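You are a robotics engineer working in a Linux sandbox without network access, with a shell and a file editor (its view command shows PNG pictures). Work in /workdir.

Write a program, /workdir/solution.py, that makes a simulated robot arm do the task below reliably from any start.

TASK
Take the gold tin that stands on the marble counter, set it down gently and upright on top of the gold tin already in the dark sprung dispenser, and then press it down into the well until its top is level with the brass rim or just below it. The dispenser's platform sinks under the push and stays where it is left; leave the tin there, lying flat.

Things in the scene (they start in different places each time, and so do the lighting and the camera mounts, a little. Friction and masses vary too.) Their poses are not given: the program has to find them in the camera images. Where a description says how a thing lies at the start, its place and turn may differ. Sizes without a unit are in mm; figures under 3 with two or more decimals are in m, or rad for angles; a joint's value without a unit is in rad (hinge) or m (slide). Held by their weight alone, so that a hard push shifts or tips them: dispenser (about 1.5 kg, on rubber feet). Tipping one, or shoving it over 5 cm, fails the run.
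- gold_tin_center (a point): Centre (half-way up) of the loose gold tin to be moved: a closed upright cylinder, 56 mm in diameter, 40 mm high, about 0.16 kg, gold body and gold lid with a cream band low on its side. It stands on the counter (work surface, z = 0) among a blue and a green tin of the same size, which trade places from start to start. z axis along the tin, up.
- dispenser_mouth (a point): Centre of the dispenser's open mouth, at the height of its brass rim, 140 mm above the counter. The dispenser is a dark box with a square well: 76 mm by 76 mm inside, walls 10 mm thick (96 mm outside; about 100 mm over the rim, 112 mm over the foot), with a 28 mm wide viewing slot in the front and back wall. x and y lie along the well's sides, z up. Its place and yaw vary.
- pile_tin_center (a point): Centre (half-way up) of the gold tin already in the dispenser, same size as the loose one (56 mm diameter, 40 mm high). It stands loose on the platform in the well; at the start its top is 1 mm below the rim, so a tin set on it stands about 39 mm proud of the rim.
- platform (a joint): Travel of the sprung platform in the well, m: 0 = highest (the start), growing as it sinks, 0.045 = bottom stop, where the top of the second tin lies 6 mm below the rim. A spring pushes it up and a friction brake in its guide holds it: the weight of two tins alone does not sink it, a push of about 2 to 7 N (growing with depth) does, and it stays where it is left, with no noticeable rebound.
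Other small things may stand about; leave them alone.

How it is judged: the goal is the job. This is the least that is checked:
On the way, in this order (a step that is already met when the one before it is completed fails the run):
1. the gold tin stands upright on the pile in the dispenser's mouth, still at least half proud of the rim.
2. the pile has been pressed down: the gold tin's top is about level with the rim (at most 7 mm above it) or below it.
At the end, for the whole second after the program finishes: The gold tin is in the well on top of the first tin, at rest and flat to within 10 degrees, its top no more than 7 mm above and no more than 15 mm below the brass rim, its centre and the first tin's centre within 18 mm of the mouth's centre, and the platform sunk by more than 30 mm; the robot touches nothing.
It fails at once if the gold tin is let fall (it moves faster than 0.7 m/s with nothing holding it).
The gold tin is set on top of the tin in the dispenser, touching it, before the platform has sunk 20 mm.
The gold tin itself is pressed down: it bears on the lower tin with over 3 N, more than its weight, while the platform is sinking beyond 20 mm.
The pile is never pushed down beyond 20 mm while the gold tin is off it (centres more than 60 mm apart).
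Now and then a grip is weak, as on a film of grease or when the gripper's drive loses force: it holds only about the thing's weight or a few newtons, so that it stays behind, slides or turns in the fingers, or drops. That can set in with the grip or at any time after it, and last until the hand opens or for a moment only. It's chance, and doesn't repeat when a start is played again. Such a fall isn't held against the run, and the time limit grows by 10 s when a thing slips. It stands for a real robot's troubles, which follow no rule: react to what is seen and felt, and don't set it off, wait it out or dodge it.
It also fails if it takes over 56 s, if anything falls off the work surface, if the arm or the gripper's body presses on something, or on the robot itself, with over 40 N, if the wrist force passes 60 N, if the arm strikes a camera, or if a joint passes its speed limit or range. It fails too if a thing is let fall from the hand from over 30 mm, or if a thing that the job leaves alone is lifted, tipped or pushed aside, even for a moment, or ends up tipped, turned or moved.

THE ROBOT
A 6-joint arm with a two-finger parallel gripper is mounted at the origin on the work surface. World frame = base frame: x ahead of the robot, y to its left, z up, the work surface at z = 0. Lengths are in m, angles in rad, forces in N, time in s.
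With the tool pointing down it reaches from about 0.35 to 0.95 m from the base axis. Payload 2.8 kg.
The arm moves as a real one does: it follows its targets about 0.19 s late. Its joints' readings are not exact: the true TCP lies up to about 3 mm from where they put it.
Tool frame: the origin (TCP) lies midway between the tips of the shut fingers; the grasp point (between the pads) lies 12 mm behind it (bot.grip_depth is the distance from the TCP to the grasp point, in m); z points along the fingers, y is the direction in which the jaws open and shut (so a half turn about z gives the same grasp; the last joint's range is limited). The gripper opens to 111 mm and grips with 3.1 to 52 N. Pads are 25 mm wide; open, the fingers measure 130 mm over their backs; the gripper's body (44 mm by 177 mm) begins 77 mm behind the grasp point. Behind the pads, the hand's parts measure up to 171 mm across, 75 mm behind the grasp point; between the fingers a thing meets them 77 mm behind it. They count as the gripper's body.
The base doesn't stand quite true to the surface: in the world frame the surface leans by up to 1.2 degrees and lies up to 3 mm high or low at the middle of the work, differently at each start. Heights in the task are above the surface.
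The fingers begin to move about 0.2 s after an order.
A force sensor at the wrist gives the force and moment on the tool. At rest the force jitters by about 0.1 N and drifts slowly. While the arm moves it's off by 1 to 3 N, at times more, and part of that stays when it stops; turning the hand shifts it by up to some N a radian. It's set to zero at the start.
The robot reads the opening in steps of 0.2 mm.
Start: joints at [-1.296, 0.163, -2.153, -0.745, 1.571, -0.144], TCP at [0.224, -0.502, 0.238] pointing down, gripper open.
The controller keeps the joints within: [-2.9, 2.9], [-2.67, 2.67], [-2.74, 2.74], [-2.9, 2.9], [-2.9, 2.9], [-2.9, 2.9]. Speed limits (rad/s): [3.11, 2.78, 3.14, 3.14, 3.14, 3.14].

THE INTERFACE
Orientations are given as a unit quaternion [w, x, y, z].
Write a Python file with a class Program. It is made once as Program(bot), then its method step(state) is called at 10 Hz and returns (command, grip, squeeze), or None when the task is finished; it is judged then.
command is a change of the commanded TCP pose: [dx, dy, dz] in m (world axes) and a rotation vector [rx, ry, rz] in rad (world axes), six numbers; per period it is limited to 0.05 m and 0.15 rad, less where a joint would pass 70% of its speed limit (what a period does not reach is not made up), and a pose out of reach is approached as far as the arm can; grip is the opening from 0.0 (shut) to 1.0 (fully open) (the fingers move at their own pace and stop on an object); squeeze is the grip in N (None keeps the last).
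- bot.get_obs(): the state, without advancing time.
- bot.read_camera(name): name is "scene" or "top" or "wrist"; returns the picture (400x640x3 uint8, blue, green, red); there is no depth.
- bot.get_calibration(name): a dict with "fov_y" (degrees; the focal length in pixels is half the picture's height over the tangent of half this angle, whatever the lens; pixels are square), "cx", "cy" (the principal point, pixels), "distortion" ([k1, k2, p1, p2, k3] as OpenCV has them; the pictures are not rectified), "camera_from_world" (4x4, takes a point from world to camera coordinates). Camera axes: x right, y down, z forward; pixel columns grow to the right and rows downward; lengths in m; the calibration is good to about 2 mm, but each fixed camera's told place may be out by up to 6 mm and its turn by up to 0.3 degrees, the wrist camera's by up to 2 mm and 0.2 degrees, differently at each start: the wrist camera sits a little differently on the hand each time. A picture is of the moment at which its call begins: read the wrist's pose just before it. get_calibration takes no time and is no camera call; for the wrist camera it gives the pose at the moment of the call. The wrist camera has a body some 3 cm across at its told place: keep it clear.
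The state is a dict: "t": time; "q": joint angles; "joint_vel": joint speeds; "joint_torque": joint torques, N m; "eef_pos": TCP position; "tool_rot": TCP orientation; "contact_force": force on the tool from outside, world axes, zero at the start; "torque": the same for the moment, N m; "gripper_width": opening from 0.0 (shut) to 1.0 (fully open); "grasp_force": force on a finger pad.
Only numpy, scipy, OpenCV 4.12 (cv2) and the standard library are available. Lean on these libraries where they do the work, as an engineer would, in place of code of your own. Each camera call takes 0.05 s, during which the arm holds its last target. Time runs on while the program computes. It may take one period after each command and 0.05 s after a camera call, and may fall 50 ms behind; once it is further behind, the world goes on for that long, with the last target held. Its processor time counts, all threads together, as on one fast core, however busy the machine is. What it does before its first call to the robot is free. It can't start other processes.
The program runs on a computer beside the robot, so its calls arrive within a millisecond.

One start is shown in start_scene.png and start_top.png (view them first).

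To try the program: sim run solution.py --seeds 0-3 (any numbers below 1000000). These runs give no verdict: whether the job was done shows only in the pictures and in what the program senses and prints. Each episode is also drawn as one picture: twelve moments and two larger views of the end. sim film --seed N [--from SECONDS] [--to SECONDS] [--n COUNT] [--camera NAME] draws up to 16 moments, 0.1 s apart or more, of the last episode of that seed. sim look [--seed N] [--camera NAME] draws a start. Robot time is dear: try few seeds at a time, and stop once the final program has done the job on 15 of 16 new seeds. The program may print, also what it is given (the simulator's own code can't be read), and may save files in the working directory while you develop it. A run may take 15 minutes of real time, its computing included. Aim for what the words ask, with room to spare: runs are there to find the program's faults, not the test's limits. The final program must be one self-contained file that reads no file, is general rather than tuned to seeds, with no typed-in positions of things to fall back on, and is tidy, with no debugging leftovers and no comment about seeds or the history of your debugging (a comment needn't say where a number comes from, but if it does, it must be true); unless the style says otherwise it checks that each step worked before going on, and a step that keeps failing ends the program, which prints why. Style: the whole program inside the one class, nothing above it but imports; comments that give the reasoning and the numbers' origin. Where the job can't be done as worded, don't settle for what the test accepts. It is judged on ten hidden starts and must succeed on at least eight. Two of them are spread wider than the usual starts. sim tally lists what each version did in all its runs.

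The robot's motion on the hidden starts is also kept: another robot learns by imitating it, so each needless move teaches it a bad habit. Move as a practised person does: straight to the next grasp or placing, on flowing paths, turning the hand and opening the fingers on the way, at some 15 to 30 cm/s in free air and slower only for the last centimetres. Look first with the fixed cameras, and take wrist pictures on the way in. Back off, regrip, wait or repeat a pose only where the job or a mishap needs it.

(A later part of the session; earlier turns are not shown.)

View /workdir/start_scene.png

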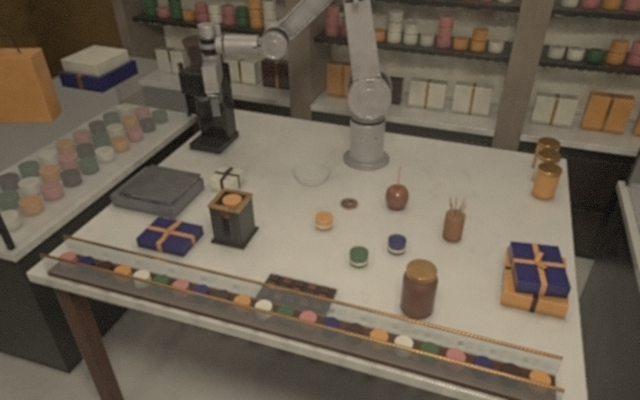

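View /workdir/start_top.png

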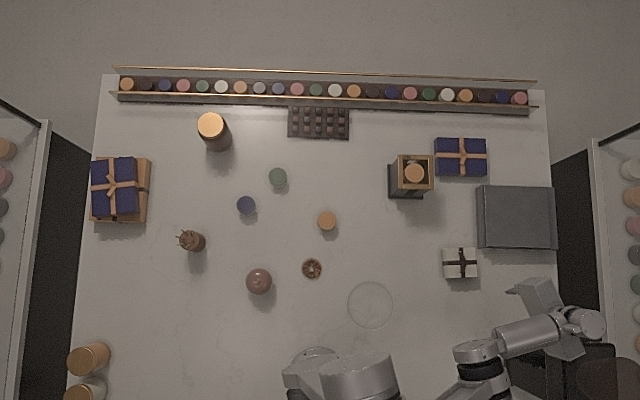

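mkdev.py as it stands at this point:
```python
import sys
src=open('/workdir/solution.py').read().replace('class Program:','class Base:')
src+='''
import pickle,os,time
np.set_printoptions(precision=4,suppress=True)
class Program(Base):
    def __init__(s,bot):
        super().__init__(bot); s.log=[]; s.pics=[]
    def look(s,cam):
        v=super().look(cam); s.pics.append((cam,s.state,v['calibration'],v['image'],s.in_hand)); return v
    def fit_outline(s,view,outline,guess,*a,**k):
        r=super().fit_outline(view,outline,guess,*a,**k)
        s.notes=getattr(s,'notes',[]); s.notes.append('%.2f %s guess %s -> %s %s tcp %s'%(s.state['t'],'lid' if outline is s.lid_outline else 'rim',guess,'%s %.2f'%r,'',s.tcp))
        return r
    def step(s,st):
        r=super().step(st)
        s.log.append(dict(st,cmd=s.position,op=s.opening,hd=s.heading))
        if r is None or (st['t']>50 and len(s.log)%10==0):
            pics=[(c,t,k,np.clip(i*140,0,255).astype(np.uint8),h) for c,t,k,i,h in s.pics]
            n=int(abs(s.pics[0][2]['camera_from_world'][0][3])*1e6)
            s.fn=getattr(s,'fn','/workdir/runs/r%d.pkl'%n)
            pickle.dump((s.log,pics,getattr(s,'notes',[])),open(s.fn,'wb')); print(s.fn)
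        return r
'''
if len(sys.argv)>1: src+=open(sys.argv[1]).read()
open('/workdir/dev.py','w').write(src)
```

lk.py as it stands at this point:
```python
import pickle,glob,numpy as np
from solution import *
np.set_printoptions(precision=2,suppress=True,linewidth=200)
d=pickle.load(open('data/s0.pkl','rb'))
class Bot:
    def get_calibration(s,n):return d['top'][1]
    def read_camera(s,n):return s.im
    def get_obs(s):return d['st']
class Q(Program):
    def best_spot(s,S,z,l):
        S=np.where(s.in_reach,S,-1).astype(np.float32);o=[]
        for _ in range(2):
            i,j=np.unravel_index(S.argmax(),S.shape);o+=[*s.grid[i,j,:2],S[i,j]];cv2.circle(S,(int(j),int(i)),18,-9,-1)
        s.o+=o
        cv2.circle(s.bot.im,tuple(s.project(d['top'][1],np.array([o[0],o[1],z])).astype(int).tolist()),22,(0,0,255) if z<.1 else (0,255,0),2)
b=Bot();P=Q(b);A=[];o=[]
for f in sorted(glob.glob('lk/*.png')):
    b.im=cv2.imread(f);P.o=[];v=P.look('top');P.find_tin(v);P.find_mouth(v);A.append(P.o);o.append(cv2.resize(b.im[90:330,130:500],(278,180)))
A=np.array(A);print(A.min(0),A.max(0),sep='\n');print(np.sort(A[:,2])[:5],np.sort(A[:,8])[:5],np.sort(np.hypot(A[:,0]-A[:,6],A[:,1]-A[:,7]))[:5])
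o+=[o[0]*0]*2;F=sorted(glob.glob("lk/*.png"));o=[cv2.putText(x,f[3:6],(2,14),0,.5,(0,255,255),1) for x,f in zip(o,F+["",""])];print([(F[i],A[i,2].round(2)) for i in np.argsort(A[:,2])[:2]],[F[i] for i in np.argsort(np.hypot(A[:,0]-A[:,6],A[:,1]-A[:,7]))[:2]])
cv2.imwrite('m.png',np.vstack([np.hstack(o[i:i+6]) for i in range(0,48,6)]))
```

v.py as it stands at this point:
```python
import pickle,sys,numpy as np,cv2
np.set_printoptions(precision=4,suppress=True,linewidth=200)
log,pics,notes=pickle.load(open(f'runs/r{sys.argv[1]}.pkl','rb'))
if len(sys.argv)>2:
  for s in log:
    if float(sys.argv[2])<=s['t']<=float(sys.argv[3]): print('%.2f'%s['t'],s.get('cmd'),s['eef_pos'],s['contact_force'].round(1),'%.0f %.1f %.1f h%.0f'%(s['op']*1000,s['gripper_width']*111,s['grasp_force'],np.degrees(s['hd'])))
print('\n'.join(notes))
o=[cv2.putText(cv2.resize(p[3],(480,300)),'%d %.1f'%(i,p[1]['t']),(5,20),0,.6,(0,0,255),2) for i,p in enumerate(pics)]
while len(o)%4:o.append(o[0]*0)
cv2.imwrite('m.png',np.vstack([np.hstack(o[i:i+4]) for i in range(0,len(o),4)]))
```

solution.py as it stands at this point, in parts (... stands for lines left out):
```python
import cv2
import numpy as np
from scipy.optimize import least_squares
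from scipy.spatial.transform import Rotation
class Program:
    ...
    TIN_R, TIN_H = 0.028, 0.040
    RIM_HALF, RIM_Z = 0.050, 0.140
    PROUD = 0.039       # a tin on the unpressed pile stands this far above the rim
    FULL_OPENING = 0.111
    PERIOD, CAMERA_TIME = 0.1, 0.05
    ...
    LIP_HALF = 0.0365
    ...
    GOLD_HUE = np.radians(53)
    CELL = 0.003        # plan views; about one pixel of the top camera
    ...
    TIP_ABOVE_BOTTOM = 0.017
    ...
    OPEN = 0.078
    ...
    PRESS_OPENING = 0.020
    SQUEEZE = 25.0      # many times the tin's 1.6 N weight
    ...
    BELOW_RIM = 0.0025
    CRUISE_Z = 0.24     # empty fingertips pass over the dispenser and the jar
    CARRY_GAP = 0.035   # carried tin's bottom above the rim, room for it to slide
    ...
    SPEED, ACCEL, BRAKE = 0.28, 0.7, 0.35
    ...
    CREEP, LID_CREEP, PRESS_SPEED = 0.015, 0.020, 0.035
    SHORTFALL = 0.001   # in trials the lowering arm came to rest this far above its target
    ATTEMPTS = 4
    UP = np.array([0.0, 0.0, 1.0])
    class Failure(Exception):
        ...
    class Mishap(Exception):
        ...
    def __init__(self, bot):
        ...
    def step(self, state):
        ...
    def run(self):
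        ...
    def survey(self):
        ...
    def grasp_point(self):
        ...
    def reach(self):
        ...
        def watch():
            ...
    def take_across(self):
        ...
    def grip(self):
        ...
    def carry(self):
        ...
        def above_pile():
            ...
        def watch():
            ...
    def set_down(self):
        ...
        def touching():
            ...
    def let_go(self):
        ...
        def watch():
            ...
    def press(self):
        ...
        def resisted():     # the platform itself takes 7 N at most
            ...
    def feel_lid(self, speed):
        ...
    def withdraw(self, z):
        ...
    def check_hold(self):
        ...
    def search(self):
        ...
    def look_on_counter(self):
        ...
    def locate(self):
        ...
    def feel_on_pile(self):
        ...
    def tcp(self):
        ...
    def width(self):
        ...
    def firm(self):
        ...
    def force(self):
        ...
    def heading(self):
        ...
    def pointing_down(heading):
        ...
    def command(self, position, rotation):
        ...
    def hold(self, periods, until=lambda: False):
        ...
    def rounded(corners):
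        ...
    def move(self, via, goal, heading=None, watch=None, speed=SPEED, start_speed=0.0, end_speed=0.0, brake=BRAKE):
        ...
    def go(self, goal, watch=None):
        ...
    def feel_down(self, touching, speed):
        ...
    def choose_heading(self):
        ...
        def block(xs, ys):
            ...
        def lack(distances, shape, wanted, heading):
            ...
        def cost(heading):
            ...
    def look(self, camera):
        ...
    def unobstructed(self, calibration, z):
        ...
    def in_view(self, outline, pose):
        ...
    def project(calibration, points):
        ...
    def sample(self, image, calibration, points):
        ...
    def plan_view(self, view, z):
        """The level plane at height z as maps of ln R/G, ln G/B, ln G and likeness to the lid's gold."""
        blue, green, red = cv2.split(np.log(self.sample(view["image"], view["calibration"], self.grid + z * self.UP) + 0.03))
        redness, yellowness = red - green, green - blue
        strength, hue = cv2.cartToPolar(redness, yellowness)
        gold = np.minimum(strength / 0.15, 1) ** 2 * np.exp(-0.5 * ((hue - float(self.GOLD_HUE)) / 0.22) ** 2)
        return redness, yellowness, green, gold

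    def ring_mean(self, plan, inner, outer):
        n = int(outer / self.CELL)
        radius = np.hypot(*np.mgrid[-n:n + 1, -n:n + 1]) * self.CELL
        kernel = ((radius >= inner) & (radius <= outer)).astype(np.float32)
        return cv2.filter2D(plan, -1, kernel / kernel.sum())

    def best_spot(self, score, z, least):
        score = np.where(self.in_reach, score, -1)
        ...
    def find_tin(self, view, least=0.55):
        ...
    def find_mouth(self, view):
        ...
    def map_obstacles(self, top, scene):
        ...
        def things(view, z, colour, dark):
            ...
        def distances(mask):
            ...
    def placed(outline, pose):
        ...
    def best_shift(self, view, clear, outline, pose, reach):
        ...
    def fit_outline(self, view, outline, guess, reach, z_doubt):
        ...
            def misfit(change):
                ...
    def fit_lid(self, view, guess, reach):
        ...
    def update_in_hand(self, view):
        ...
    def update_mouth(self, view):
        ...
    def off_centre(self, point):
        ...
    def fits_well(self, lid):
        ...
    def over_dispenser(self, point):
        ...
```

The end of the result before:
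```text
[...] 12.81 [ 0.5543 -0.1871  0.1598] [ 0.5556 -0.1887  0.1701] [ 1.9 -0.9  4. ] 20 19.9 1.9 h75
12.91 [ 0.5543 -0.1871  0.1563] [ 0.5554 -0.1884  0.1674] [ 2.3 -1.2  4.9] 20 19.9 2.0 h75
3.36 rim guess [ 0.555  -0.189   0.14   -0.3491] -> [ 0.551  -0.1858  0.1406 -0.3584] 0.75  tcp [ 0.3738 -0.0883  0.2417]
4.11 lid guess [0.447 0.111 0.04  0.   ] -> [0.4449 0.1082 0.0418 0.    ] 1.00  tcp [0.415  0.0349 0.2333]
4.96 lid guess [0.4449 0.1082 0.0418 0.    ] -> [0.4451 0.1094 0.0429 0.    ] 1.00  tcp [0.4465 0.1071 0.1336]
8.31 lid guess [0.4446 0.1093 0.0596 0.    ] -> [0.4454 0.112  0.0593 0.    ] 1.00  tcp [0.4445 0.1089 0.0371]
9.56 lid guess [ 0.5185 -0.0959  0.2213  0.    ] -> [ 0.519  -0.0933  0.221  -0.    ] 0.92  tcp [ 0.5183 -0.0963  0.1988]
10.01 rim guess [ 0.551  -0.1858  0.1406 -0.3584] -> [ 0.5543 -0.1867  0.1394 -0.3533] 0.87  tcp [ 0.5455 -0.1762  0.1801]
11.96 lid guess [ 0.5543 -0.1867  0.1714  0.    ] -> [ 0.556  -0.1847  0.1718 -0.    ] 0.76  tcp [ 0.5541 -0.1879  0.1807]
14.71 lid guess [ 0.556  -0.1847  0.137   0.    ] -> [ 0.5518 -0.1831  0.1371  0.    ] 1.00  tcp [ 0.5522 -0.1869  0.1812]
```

```bash
cd /workdir; sim run solution.py --seeds 1000-1007 | grep -v "printed:"
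```

```text
seed 1000: ran (17.32 s, 2.87 s of it while the program computed)
  peaks (forces smoothed over 0.04 s; joint_speed as a share of its limit): {'wrist_N': 5.67, 'joint_speed': 0.26}
    Done: the lid is 3.0 mm below the rim.
seed 1001: ran (15.16 s, 2.46 s of it while the program computed)
  peaks (forces smoothed over 0.04 s; joint_speed as a share of its limit): {'wrist_N': 5.29, 'joint_speed': 0.25}
    Done: the lid is 3.0 mm below the rim.
seed 1002: ran (15.12 s, 1.62 s of it while the program computed)
  peaks (forces smoothed over 0.04 s; joint_speed as a share of its limit): {'wrist_N': 6.89, 'joint_speed': 0.39}
    Done: the lid is 3.0 mm below the rim.
seed 1003: ran (14.47 s, 2.17 s of it while the program computed)
  peaks (forces smoothed over 0.04 s; joint_speed as a share of its limit): {'wrist_N': 5.54, 'joint_speed': 0.27}
    Done: the lid is 3.0 mm below the rim.
seed 1004: ran (16.93 s, 1.53 s of it while the program computed)
  peaks (forces smoothed over 0.04 s; joint_speed as a share of its limit): {'wrist_N': 4.98, 'joint_speed': 0.26}
    The grip feels weak; gripping again.
    Done: the lid is 2.7 mm below the rim.
seed 1005: ran (12.56 s, 0.16 s of it while the program computed)
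  peaks (forces smoothed over 0.04 s; joint_speed as a share of its limit): {'wrist_N': 5.56, 'joint_speed': 0.3}
    Done: the lid is 3.0 mm below the rim.
seed 1006: ran (12.38 s, 0.18 s of it while the program computed)
  peaks (forces smoothed over 0.04 s; joint_speed as a share of its limit): {'wrist_N': 5.89, 'joint_speed': 0.29}
    Done: the lid is 3.1 mm below the rim.
seed 1007: ran (13.21 s, 1.01 s of it while the program computed)
  peaks (forces smoothed over 0.04 s; joint_speed as a share of its limit): {'wrist_N': 5.26, 'joint_speed': 0.31}
    Done: the lid is 2.7 mm below the rim.
seed 1000 drawn, picture: /workdir/pics/film_47_1000.png
seed 1001 drawn, picture: /workdir/pics/film_47_1001.png
seed 1002 drawn, picture: /workdir/pics/film_47_1002.png
seed 1003 drawn, picture: /workdir/pics/film_47_1003.png
seed 1004 drawn, picture: /workdir/pics/film_47_1004.png
seed 1005 drawn, picture: /workdir/pics/film_47_1005.png
seed 1006 drawn, picture: /workdir/pics/film_47_1006.png
seed 1007 drawn, picture: /workdir/pics/film_47_1007.png
8 run
```

```bash
cd /workdir; cat > prof.py <<'E'
import pickle,time,resource,cProfile,pstats,numpy as np
from solution import *
class Bot:
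    def get_calibration(s,n):return s.d[n][1]
    def read_camera(s,n):return s.d[n][0]
    def get_obs(s):return s.d['st']
b=Bot();b.d=pickle.load(open('data/s0.pkl','rb'));P=Program(b);P.state=b.d['st']
P.rotation=Rotation.from_quat(P.state['tool_rot'],scalar_first=True)
def T(n,f):
    r=resource.getrusage(0);t=time.time();f();w=time.time()-t;time.sleep(.2);q=resource.getrusage(0);print(n,'wall %.3f user %.3f sys %.3f faults %d'%(w,q.ru_utime-r.ru_utime,q.ru_stime-r.ru_stime,q.ru_minflt-r.ru_minflt))
T('survey',P.survey);T('head',P.choose_heading);T('survey',P.survey)
T('mouth',lambda:P.update_mouth(P.look('wrist')))
P.position=P.tcp;T('move',lambda:next(P.move([np.r_[.6,.3,.24]],lambda:np.r_[.6,.3,.02],0.)))
p=cProfile.Profile();p.runcall(P.survey);pstats.Stats(p).sort_stats('tottime').print_stats(8)
E
python3 prof.py; env | grep -i -E 'thread|malloc'; uptime
cat > inj3.py <<'E'

Dev=Program
class Program(Dev):
    def step(s,st):
        t=time.process_time();r=Base.step(s,st);t=time.process_time()-t
        if t>.04:print('%.2f: %.3f'%(st['t'],t))
        return r
    look=Base.look; fit_outline=Base.fit_outline
E
python3 mkdev.py inj3.py; sim run dev.py --seeds 1000-1001 | grep -v drawn
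```

```text
survey wall 0.309 user 0.285 sys 0.024 faults 13970
head wall 0.004 user 0.005 sys 0.000 faults 10
survey wall 0.278 user 0.270 sys 0.008 faults 12374
mouth wall 0.007 user 0.007 sys 0.000 faults 15
move wall 0.002 user 0.002 sys 0.000 faults 3
         3748 function calls in 0.279 seconds

   Ordered by: internal time
   List reduced from 114 to 8 due to restriction <8>

   ncalls  tottime  percall  cumtime  percall filename:lineno(function)
        9    0.199    0.022    0.199    0.022 {filter2D}
       60    0.023    0.000    0.028    0.000 /workdir/solution.py:569(project)
        6    0.013    0.002    0.043    0.007 /workdir/solution.py:588(plan_view)
       60    0.008    0.000    0.008    0.000 {remap}
       60    0.004    0.000    0.004    0.000 {method 'reduce' of 'numpy.ufunc' objects}
        2    0.003    0.002    0.005    0.003 /workdir/solution.py:536(look)
        6    0.003    0.000    0.003    0.000 {split}


 07:14:25 up 30 min,  0 users,  load average: 3.38, 1.78, 0.98
seed 1000: ran (14.47 s, 0.12 s of it while the program computed)
  peaks (forces smoothed over 0.04 s; joint_speed as a share of its limit): {'wrist_N': 5.59, 'joint_speed': 0.26}
  printed:
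    0.00: 0.304
    8.07: 0.043
    Done: the lid is 2.9 mm below the rim.
seed 1001: ran (12.79 s, 0.09 s of it while the program computed)
  peaks (forces smoothed over 0.04 s; joint_speed as a share of its limit): {'wrist_N': 5.28, 'joint_speed': 0.25}
  printed:
    0.00: 0.333
    6.29: 0.041
    Done: the lid is 3.0 mm below the rim.
2 run
```

```bash
cd /workdir; python3 - <<'E'
import cv2,numpy as np,time,resource
from scipy.signal import fftconvolve
cv2.setNumThreads(1)
a=np.random.rand(277,400).astype(np.float32)
for n in (6,8,15,28):
    k=np.ones((2*n+1,)*2,np.float32)
    for nm,f in (('f2d',lambda:cv2.filter2D(a,-1,k)),('fft',lambda:fftconvolve(a,k,'same')),('mt',lambda:cv2.matchTemplate(cv2.copyMakeBorder(a,n,n,n,n,4),k,cv2.TM_CCORR))):
        f();r=resource.getrusage(0).ru_minflt;t=time.time();f();print(n,nm,round(time.time()-t,4),resource.getrusage(0).ru_minflt-r,end=' | ')
    print()
E
```

```text
6 f2d 0.02 0 | 6 fft 0.0019 476 | 6 mt 0.0006 0 | 
8 f2d 0.0198 0 | 8 fft 0.0018 476 | 8 mt 0.0007 0 | 
15 f2d 0.0206 0 | 15 fft 0.0019 510 | 15 mt 0.0008 0 | 
28 f2d 0.025 0 | 28 fft 0.0022 646 | 28 mt 0.0011 0 |
```

```bash
cd /workdir; python3 - <<'E'
s=open('solution.py').read()
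a='        return cv2.filter2D(plan, -1, kernel / kernel.sum())\n'
assert a in s
s=s.replace(a,'        return cv2.matchTemplate(np.pad(plan, n, mode="reflect"), kernel / kernel.sum(), cv2.TM_CCORR)\n')
s=s.replace('''    def ring_mean(self, plan, inner, outer):
''','''    def ring_mean(self, plan, inner, outer):
        """The mean of a plan view over a ring round each cell."""
''')
open('solution.py','w').write(s)
E
python3 lk.py; python3 prof.py | head -5; sim run solution.py --seeds 2000-2007 | grep -v -E "printed:|drawn"; sim run solution.py --seeds 2008-2015 | grep -v -E "printed:|drawn"
```

```text
[ 0.4  -0.03  0.64  0.15 -0.13 -0.01  0.37 -0.35  0.85  0.36 -0.28  0.42]
[ 0.71  0.38  0.96  0.92  0.57  0.5   0.67 -0.03  0.97  0.89  0.41  0.7 ]
[0.64 0.74 0.76 0.77 0.79] [0.85 0.85 0.85 0.86 0.87] [0.13 0.15 0.19 0.2  0.2 ]
[('lk/513.png', np.float32(0.64)), ('lk/514.png', np.float32(0.74))] ['lk/519.png', 'lk/538.png']
survey wall 0.084 user 0.076 sys 0.008 faults 13971
head wall 0.006 user 0.006 sys 0.000 faults 10
survey wall 0.088 user 0.077 sys 0.012 faults 12374
mouth wall 0.007 user 0.007 sys 0.000 faults 17
move wall 0.002 user 0.002 sys 0.000 faults 3
seed 2000: refused: no start without overlap in 40 draws; the last: the arm at home: gripper body/arm wrist3 and grinder (grinder_c2) overlap by 1.13 mm
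seed 2001: ran (14.0 s)
  peaks (forces smoothed over 0.04 s; joint_speed as a share of its limit): {'wrist_N': 12.87, 'joint_speed': 0.27}
    Done: the lid is -1.0 mm below the rim.
seed 2002: ran (12.17 s, 0.07 s of it while the program computed)
  peaks (forces smoothed over 0.04 s; joint_speed as a share of its limit): {'wrist_N': 5.85, 'joint_speed': 0.34}
    Done: the lid is 2.9 mm below the rim.
seed 2003: ran (12.47 s, 0.77 s of it while the program computed)
  peaks (forces smoothed over 0.04 s; joint_speed as a share of its limit): {'wrist_N': 5.37, 'joint_speed': 0.4}
    Done: the lid is 2.9 mm below the rim.
seed 2004: ran (13.02 s, 0.07 s of it while the program computed)
  peaks (forces smoothed over 0.04 s; joint_speed as a share of its limit): {'wrist_N': 4.8, 'joint_speed': 0.39}
    Done: the lid is 2.7 mm below the rim.
seed 2005: ran (13.15 s)
  peaks (forces smoothed over 0.04 s; joint_speed as a share of its limit): {'wrist_N': 5.89, 'joint_speed': 0.22}
    Done: the lid is 3.0 mm below the rim.
seed 2006: ran (13.19 s, 0.44 s of it while the program computed)
  peaks (forces smoothed over 0.04 s; joint_speed as a share of its limit): {'wrist_N': 5.43, 'joint_speed': 0.31}
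    Done: the lid is 2.9 mm below the rim.
seed 2007: ran (13.0 s)
  peaks (forces smoothed over 0.04 s; joint_speed as a share of its limit): {'wrist_N': 5.94, 'joint_speed': 0.4}
    Done: the lid is 3.0 mm below the rim.
8 run; prints shown for 7 of 8 runs
seed 2008: ran (13.5 s, 0.4 s of it while the program computed)
  peaks (forces smoothed over 0.04 s; joint_speed as a share of its limit): {'wrist_N': 5.35, 'joint_speed': 0.34}
    Done: the lid is 2.9 mm below the rim.
seed 2009: ran (12.91 s, 0.11 s of it while the program computed)
  peaks (forces smoothed over 0.04 s; joint_speed as a share of its limit): {'wrist_N': 5.26, 'joint_speed': 0.25}
    Done: the lid is 2.9 mm below the rim.
seed 2010: ran (14.02 s, 0.72 s of it while the program computed)
  peaks (forces smoothed over 0.04 s; joint_speed as a share of its limit): {'wrist_N': 5.7, 'joint_speed': 0.24}
    Done: the lid is 3.0 mm below the rim.
seed 2011: ran (14.74 s, 0.79 s of it while the program computed)
  peaks (forces smoothed over 0.04 s; joint_speed as a share of its limit): {'wrist_N': 5.65, 'joint_speed': 0.28}
    Done: the lid is 2.9 mm below the rim.
seed 2012: ran (12.0 s)
  peaks (forces smoothed over 0.04 s; joint_speed as a share of its limit): {'wrist_N': 6.0, 'joint_speed': 0.32}
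    Done: the lid is 3.1 mm below the rim.
seed 2013: ran (11.95 s)
  peaks (forces smoothed over 0.04 s; joint_speed as a share of its limit): {'wrist_N': 5.62, 'joint_speed': 0.34}
    Done: the lid is 3.0 mm below the rim.
seed 2014: ran (12.1 s)
  peaks (forces smoothed over 0.04 s; joint_speed as a share of its limit): {'wrist_N': 5.32, 'joint_speed': 0.24}
    Done: the lid is 2.8 mm below the rim.
seed 2015: refused: no start without overlap in 40 draws; the last: the arm at home: gripper body/arm wrist3 and grinder (grinder_c2) overlap by 1.77 mm
8 run; prints shown for 7 of 8 runs
```

```bash
cd /workdir; cp pics/$(ls -t pics | grep _2001.png | head -1) f2001.png; python3 mkdev.py; sim run dev.py --seeds 2001 | tee /tmp/o; r=$(grep -o 'r[0-9]*.pkl' /tmp/o | tr -dc 0-9); python3 v.py $r 7.5 14 | cut -c1-140
```

View /workdir/f2001.png

```text
seed 2001: ran (13.5 s)
  peaks (forces smoothed over 0.04 s; joint_speed as a share of its limit): {'wrist_N': 12.95, 'joint_speed': 0.27}
  printed:
    Done: the lid is -1.0 mm below the rim.
    /workdir/runs/r23757.pkl
seed 2001 drawn, picture: /workdir/pics/film_66_2001.png
1 run
7.55 [ 0.5326 -0.172   0.172 ] [ 0.5315 -0.1436  0.1902] [ 2.  -8.9 -9.3] 0 55.5 25.0 h-46
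7.70 [ 0.5326 -0.172   0.1682] [ 0.5301 -0.1614  0.1827] [ 0.1 -9.6 -8.1] 0 55.5 25.0 h-46
7.80 [ 0.5326 -0.172   0.168 ] [ 0.5312 -0.1663  0.1783] [ 0.8 -8.6 -8.2] 0 55.5 25.0 h-46
7.90 [ 0.5326 -0.172   0.1665] [ 0.5327 -0.1685  0.1739] [ 1.  -8.5 -8.9] 0 55.5 25.0 h-46
8.00 [ 0.5326 -0.172   0.165 ] [ 0.5335 -0.1693  0.1712] [ 0.8 -9.  -8.7] 0 55.5 25.0 h-46
8.10 [ 0.5326 -0.172   0.1635] [ 0.5343 -0.1698  0.1705] [ 0.7 -8.4 -8.1] 0 55.5 25.0 h-46
8.20 [ 0.5326 -0.172   0.162 ] [ 0.535  -0.1701  0.17  ] [ 1.1 -8.3 -8.6] 0 55.5 25.0 h-46
8.30 [ 0.5326 -0.172   0.1605] [ 0.5347 -0.17    0.1682] [ 0.8 -8.4 -8.9] 0 55.5 25.0 h-46
8.40 [ 0.5326 -0.172   0.159 ] [ 0.5347 -0.17    0.1667] [ 0.7 -8.6 -8.7] 0 55.5 25.0 h-46
8.50 [ 0.5326 -0.172   0.1575] [ 0.5347 -0.17    0.1651] [ 0.6 -8.7 -8.7] 0 55.5 25.0 h-46
8.60 [ 0.5326 -0.172   0.1575] [ 0.5347 -0.1701  0.1637] [ 0.1 -9.2 -4.3] 0 55.5 25.0 h-46
8.70 [ 0.5326 -0.172   0.1575] [ 0.5352 -0.1703  0.1628] [-0.4 -8.6 -4.5] 78 55.5 25.0 h-46
8.80 [ 0.5326 -0.172   0.161 ] [ 0.5352 -0.1702  0.1619] [ 0.  -8.2 -4.2] 78 55.5 25.0 h-46
8.90 [ 0.5326 -0.172   0.1705] [ 0.5352 -0.1703  0.1616] [-0.2 -8.3 -4.4] 78 55.5 25.0 h-46
9.00 [ 0.5326 -0.172   0.1783] [ 0.5352 -0.1702  0.1616] [ 1.1 -8.6 -7.4] 78 63.2 0.0 h-46
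9.10 [ 0.5326 -0.172   0.1826] [ 0.5328 -0.1691  0.162 ] [ 0.7 -8.7 -8.7] 20 74.3 0.0 h-46
9.20 [ 0.5326 -0.172   0.1835] [ 0.531  -0.1682  0.1674] [ 0.6 -8.8 -7.3] 20 77.6 0.0 h-46
9.30 [ 0.5326 -0.172   0.1835] [ 0.5318 -0.1686  0.1752] [ 1.  -7.4 -6.2] 20 78.0 0.0 h-46
9.40 [ 0.5326 -0.172   0.1815] [ 0.5321 -0.1687  0.1795] [ 0.4 -8.7 -7. ] 20 70.3 0.0 h-46
9.55 [ 0.5326 -0.172   0.1795] [ 0.5318 -0.1686  0.1804] [ 1.1 -7.9 -7.2] 20 52.6 0.0 h-46
9.65 [ 0.5326 -0.172   0.1775] [ 0.5318 -0.1686  0.1805] [ 0.4 -8.  -7.3] 20 40.2 0.0 h-46
9.75 [ 0.5326 -0.172   0.1755] [ 0.5318 -0.1686  0.1804] [ 0.5 -8.  -7. ] 20 28.1 0.0 h-46
9.85 [ 0.5326 -0.172   0.1735] [ 0.5322 -0.1688  0.1804] [ 0.9 -8.1 -6.9] 20 21.0 0.0 h-46
9.95 [ 0.5326 -0.172   0.1715] [ 0.5332 -0.1693  0.1796] [ 1.  -8.5 -7.5] 20 20.1 0.0 h-46
10.05 [ 0.5326 -0.172   0.1695] [ 0.534  -0.1697  0.1781] [ 1.4 -8.8 -7.7] 20 20.1 0.0 h-46
10.15 [ 0.5326 -0.172   0.1664] [ 0.535  -0.1701  0.1771] [-0.1 -7.3 -4.1] 20 19.9 1.6 h-46
10.25 [ 0.5326 -0.172   0.1629] [ 0.5355 -0.1704  0.1756] [-0.3 -7.6 -3.5] 20 19.9 1.7 h-46
10.35 [ 0.5326 -0.172   0.1594] [ 0.5355 -0.1704  0.1732] [-0.2 -8.9 -3.1] 20 19.9 1.7 h-46
10.45 [ 0.5326 -0.172   0.1559] [ 0.5355 -0.1704  0.1702] [-0.6 -9.3 -2.9] 20 20.1 1.8 h-46
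10.55 [ 0.5326 -0.172   0.1524] [ 0.5355 -0.1704  0.1668] [-0.3 -8.9 -2.6] 20 20.1 2.0 h-46
10.65 [ 0.5326 -0.172   0.149 ] [ 0.5355 -0.1704  0.1632] [ 0.  -9.2 -2.3] 20 20.1 2.1 h-46
10.75 [ 0.5326 -0.172   0.1462] [ 0.5356 -0.1705  0.1597] [-0.1 -8.6 -2.4] 20 20.1 2.2 h-46
10.85 [ 0.5326 -0.172   0.144 ] [ 0.5356 -0.1705  0.1563] [-0.1 -9.6 -1.9] 20 20.1 2.3 h-46
10.95 [ 0.5326 -0.172   0.1424] [ 0.5356 -0.1705  0.1531] [-0.4 -9.3 -2.5] 20 20.1 2.3 h-46
11.05 [ 0.5326 -0.172   0.1414] [ 0.5356 -0.1705  0.1504] [-0.2 -9.6 -1.9] 20 20.1 2.4 h-46
11.15 [ 0.5326 -0.172   0.141 ] [ 0.5357 -0.1705  0.1483] [-0.5 -9.2 -2. ] 20 20.1 2.4 h-46
11.25 [ 0.5326 -0.172   0.141 ] [ 0.5357 -0.1706  0.1469] [-0.1 -9.3 -1.8] 20 20.1 2.5 h-46
11.35 [ 0.5326 -0.172   0.141 ] [ 0.5357 -0.1705  0.146 ] [-0.1 -9.4 -2.1] 20 20.1 2.5 h-46
11.45 [ 0.5326 -0.172   0.1445] [ 0.5357 -0.1705  0.1456] [-0.5 -9.  -1.7] 20 20.1 2.5 h-46
11.55 [ 0.5326 -0.172   0.155 ] [ 0.5357 -0.1705  0.1456] [-0.3 -8.9 -1.9] 20 20.1 2.4 h-46
11.65 [ 0.5326 -0.172   0.1696] [ 0.5357 -0.1705  0.1455] [ 0.2 -9.  -3.3] 20 20.1 1.8 h-46
11.75 [ 0.5326 -0.172   0.1811] [ 0.533  -0.1692  0.1462] [ 0.6 -9.  -8.1] 20 19.9 0.0 h-46
11.85 [ 0.5326 -0.172   0.189 ] [ 0.5305 -0.1679  0.1537] [-0.5 -7.7 -7.5] 20 19.9 0.0 h-46
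11.95 [ 0.5326 -0.172   0.1935] [ 0.5315 -0.1684  0.1675] [ 2.  -8.3 -7.8] 20 19.9 0.0 h-46
12.05 [ 0.5326 -0.172   0.1945] [ 0.5321 -0.1688  0.179 ] [ 0.1 -8.5 -8.4] 20 19.9 0.0 h-46
12.15 [ 0.5326 -0.172   0.1945] [ 0.5322 -0.1688  0.1865] [-0.  -8.6 -7. ] 20 19.9 0.0 h-46
1.60 rim guess [ 0.537  -0.165   0.14    0.2618] -> [ 0.5295 -0.1678  0.1402  0.2351] 0.50  tcp [ 0.3508 -0.2191  0.2411]
3.25 lid guess [0.564 0.279 0.04  0.   ] -> [ 0.5677  0.2759  0.0361 -0.    ] 1.00  tcp [0.532  0.2036 0.2326]
3.80 lid guess [0.5677 0.2759 0.0361 0.    ] -> [ 0.5677  0.2769  0.0319 -0.    ] 1.00  tcp [0.5673 0.2715 0.1172]
5.45 lid guess [0.5665 0.2748 0.0464 0.    ] -> [0.5665 0.2761 0.0467 0.    ] 1.00  tcp [0.5675 0.2738 0.0243]
7.20 lid guess [ 0.5386 -0.0684  0.2182  0.    ] -> [ 0.5379 -0.0684  0.2131 -0.    ] 0.92  tcp [ 0.5389 -0.0701  0.1961]
7.20 rim guess [ 0.5295 -0.1678  0.1402  0.2351] -> [ 0.5311 -0.1709  0.1384  0.2329] 0.83  tcp [ 0.5389 -0.0701  0.1961]
7.55 rim guess [ 0.5311 -0.1709  0.1384  0.2329] -> [ 0.5316 -0.1703  0.141   0.2242] 0.86  tcp [ 0.5315 -0.1436  0.1902]
9.40 lid guess [ 0.5316 -0.1703  0.1745  0.    ] -> [ 0.5336 -0.1676  0.1752  0.    ] 0.62  tcp [ 0.5321 -0.1687  0.1795]
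12.15 lid guess [ 0.5336 -0.1676  0.1455  0.    ] -> [ 0.5357 -0.169   0.1458  0.    ] 0.74  tcp [ 0.5322 -0.1688  0.1865]
```

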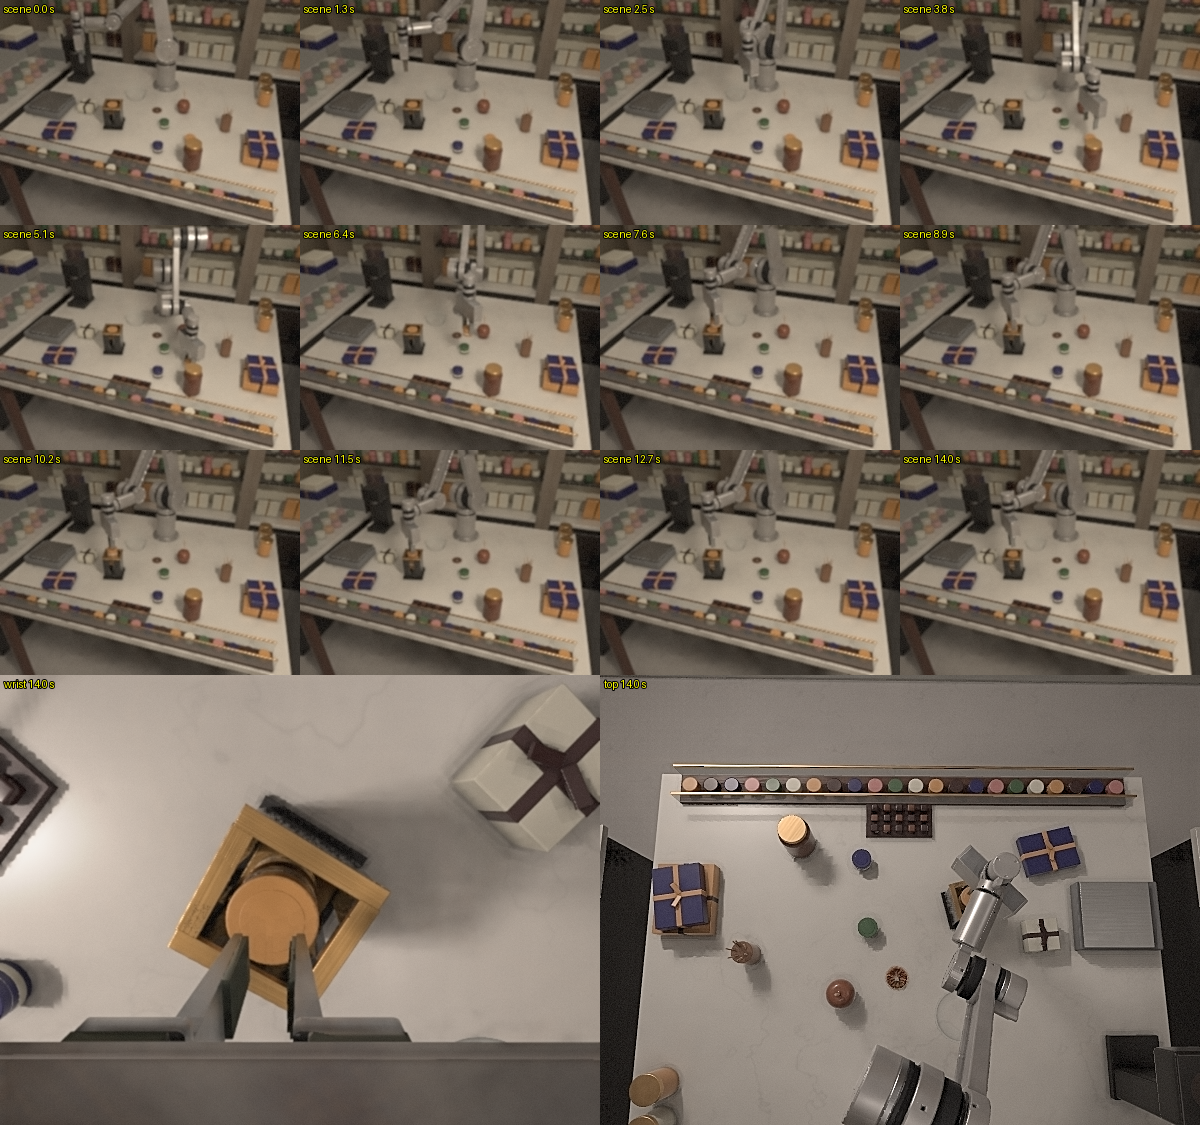

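```bash
cd /workdir; python3 v.py 23757 0 1.3 | grep -v guess;  python3 v.py 23757 4.2 5.3 | grep -v guess; python3 - <<'E'
import pickle,numpy as np
from scipy.spatial.transform import Rotation as R
np.set_printoptions(precision=4,suppress=True)
log=pickle.load(open('runs/r23757.pkl','rb'))[0]
for i in (0,1,3,6,10,50,90):print(log[i]['t'],log[i]['q'],R.from_quat(log[i]['tool_rot'],scalar_first=True).as_matrix()[:,2],log[i]['joint_torque'].round(1))
E
```

```text
0.00 [ 0.2249 -0.4989  0.2379] [ 0.2235 -0.5021  0.2379] [0. 0. 0.] 78 111.0 0.0 h-66
0.20 [ 0.2291 -0.4892  0.2379] [ 0.2235 -0.5021  0.2379] [-0.1  0.1 -0. ] 78 111.0 0.0 h-66
0.30 [ 0.2361 -0.4732  0.238 ] [ 0.2235 -0.502   0.2379] [ 0.2 -9.1 -4.9] 78 111.0 0.0 h-66
0.40 [ 0.2459 -0.4507  0.238 ] [ 0.2248 -0.4965  0.2363] [ 0.1 -7.7 -6.5] 78 103.5 0.0 h-66
0.50 [ 0.257  -0.4251  0.2381] [ 0.2294 -0.4846  0.2352] [  0.2 -10.1  -7. ] 78 91.7 0.0 h-66
0.60 [ 0.2682 -0.3994  0.2382] [ 0.2372 -0.4676  0.2355] [  0.5 -11.1  -6.1] 78 80.7 0.0 h-66
0.70 [ 0.2794 -0.3737  0.2382] [ 0.2472 -0.4456  0.2361] [-0.2 -8.1 -4. ] 78 78.3 0.0 h-66
0.80 [ 0.2906 -0.3481  0.2383] [ 0.2582 -0.4214  0.2369] [ 0.2 -9.2 -7.9] 78 78.0 0.0 h-66
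0.90 [ 0.3018 -0.3224  0.2384] [ 0.2696 -0.3962  0.2374] [ 0.2 -9.7 -6.4] 78 78.0 0.0 h-66
1.00 [ 0.313  -0.2967  0.2384] [ 0.281 -0.371  0.238] [-1.  -7.  -6.4] 78 78.0 0.0 h-65
1.10 [ 0.3242 -0.2711  0.2385] [ 0.2927 -0.3461  0.2388] [ 1.1 -9.4 -6.8] 78 78.0 0.0 h-65
1.20 [ 0.3354 -0.2454  0.2386] [ 0.3046 -0.3213  0.2399] [ 4.3 -8.5 -5.9] 78 78.0 0.0 h-64
1.30 [ 0.3466 -0.2197  0.2387] [ 0.3164 -0.2962  0.2407] [ 3.2 -9.4 -9.4] 78 78.0 0.0 h-63
4.25 [0.5677 0.2769 0.0091] [0.5675 0.2737 0.0287] [ 0.4 -7.8 -8.1] 78 78.0 0.0 h-46
4.35 [0.5677 0.2769 0.0089] [0.566  0.2733 0.0182] [  0.6 -10.1  -8.1] 78 78.0 0.0 h-46
4.45 [0.5677 0.2769 0.0089] [0.5651 0.273  0.0121] [ 1.1 -8.9 -7. ] 78 78.0 0.0 h-46
4.55 [0.5677 0.2769 0.0089] [0.565  0.273  0.0096] [ 0.1 -8.3 -7.3] 0 78.0 0.0 h-46
4.65 [0.5677 0.2769 0.0089] [0.5657 0.2732 0.0095] [ 0.7 -8.3 -7.3] 0 78.0 0.0 h-46
4.75 [0.5677 0.2769 0.0089] [0.566  0.2733 0.0096] [ 0.5 -8.4 -6.9] 0 78.0 0.0 h-46
4.85 [0.5677 0.2769 0.0089] [0.566  0.2733 0.0097] [ 0.7 -8.4 -7. ] 0 70.3 0.0 h-46
4.95 [0.5677 0.2769 0.0089] [0.5661 0.2734 0.0098] [ 0.6 -8.5 -7.1] 0 58.6 0.0 h-46
5.05 [0.5677 0.2769 0.0124] [0.5661 0.2734 0.0097] [ 1.1 -8.7 -6.5] 0 55.7 25.0 h-46
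5.15 [0.5677 0.2769 0.0229] [0.5662 0.2734 0.0098] [ 0.9 -8.5 -6.6] 0 55.7 25.0 h-46
5.25 [0.5677 0.2769 0.0404] [0.5661 0.2734 0.0098] [ 1.1 -8.5 -8. ] 0 55.7 25.0 h-46
0.0 [-1.2963  0.163  -2.1539 -0.7446  1.5704 -0.1442] [-0.0008  0.0013 -1.    ] [  0.3 -23.3  16.4  -4.3   0.8   0. ]
0.2 [-1.2963  0.163  -2.1538 -0.7446  1.5704 -0.1441] [-0.0008  0.0013 -1.    ] [  3.8 -29.6  13.7  -4.5   0.9   0.2]
0.4 [-1.2912  0.1568 -2.1643 -0.7445  1.5705 -0.1351] [-0.0019  0.0054 -1.    ] [ 23.9 -69.7   1.6  -7.7   1.    0.8]
0.7 [-1.2202  0.0793 -2.2551 -0.7552  1.5705 -0.0627] [-0.0032  0.0078 -1.    ] [ 24.3 -56.2   2.7  -8.5   1.    0.8]
1.1 [-1.0441 -0.0636 -2.3949 -0.7587  1.5705  0.1108] [-0.0011  0.0014 -1.    ] [ 24.3 -38.7   4.7  -4.4   1.    0.8]
5.25 [ 0.3238  0.8276 -2.027  -1.279   1.5705  1.1293] [-0.0045 -0.0018 -1.    ] [ 15.5 -75.6  15.9  -2.4   0.6   0.7]
9.4 [-0.4492  0.3075 -2.2004 -0.9364  1.5705  0.3503] [-0.0008  0.0001 -1.    ] [-14.4 -36.2  24.4  -0.2   0.9  -0.7]
```

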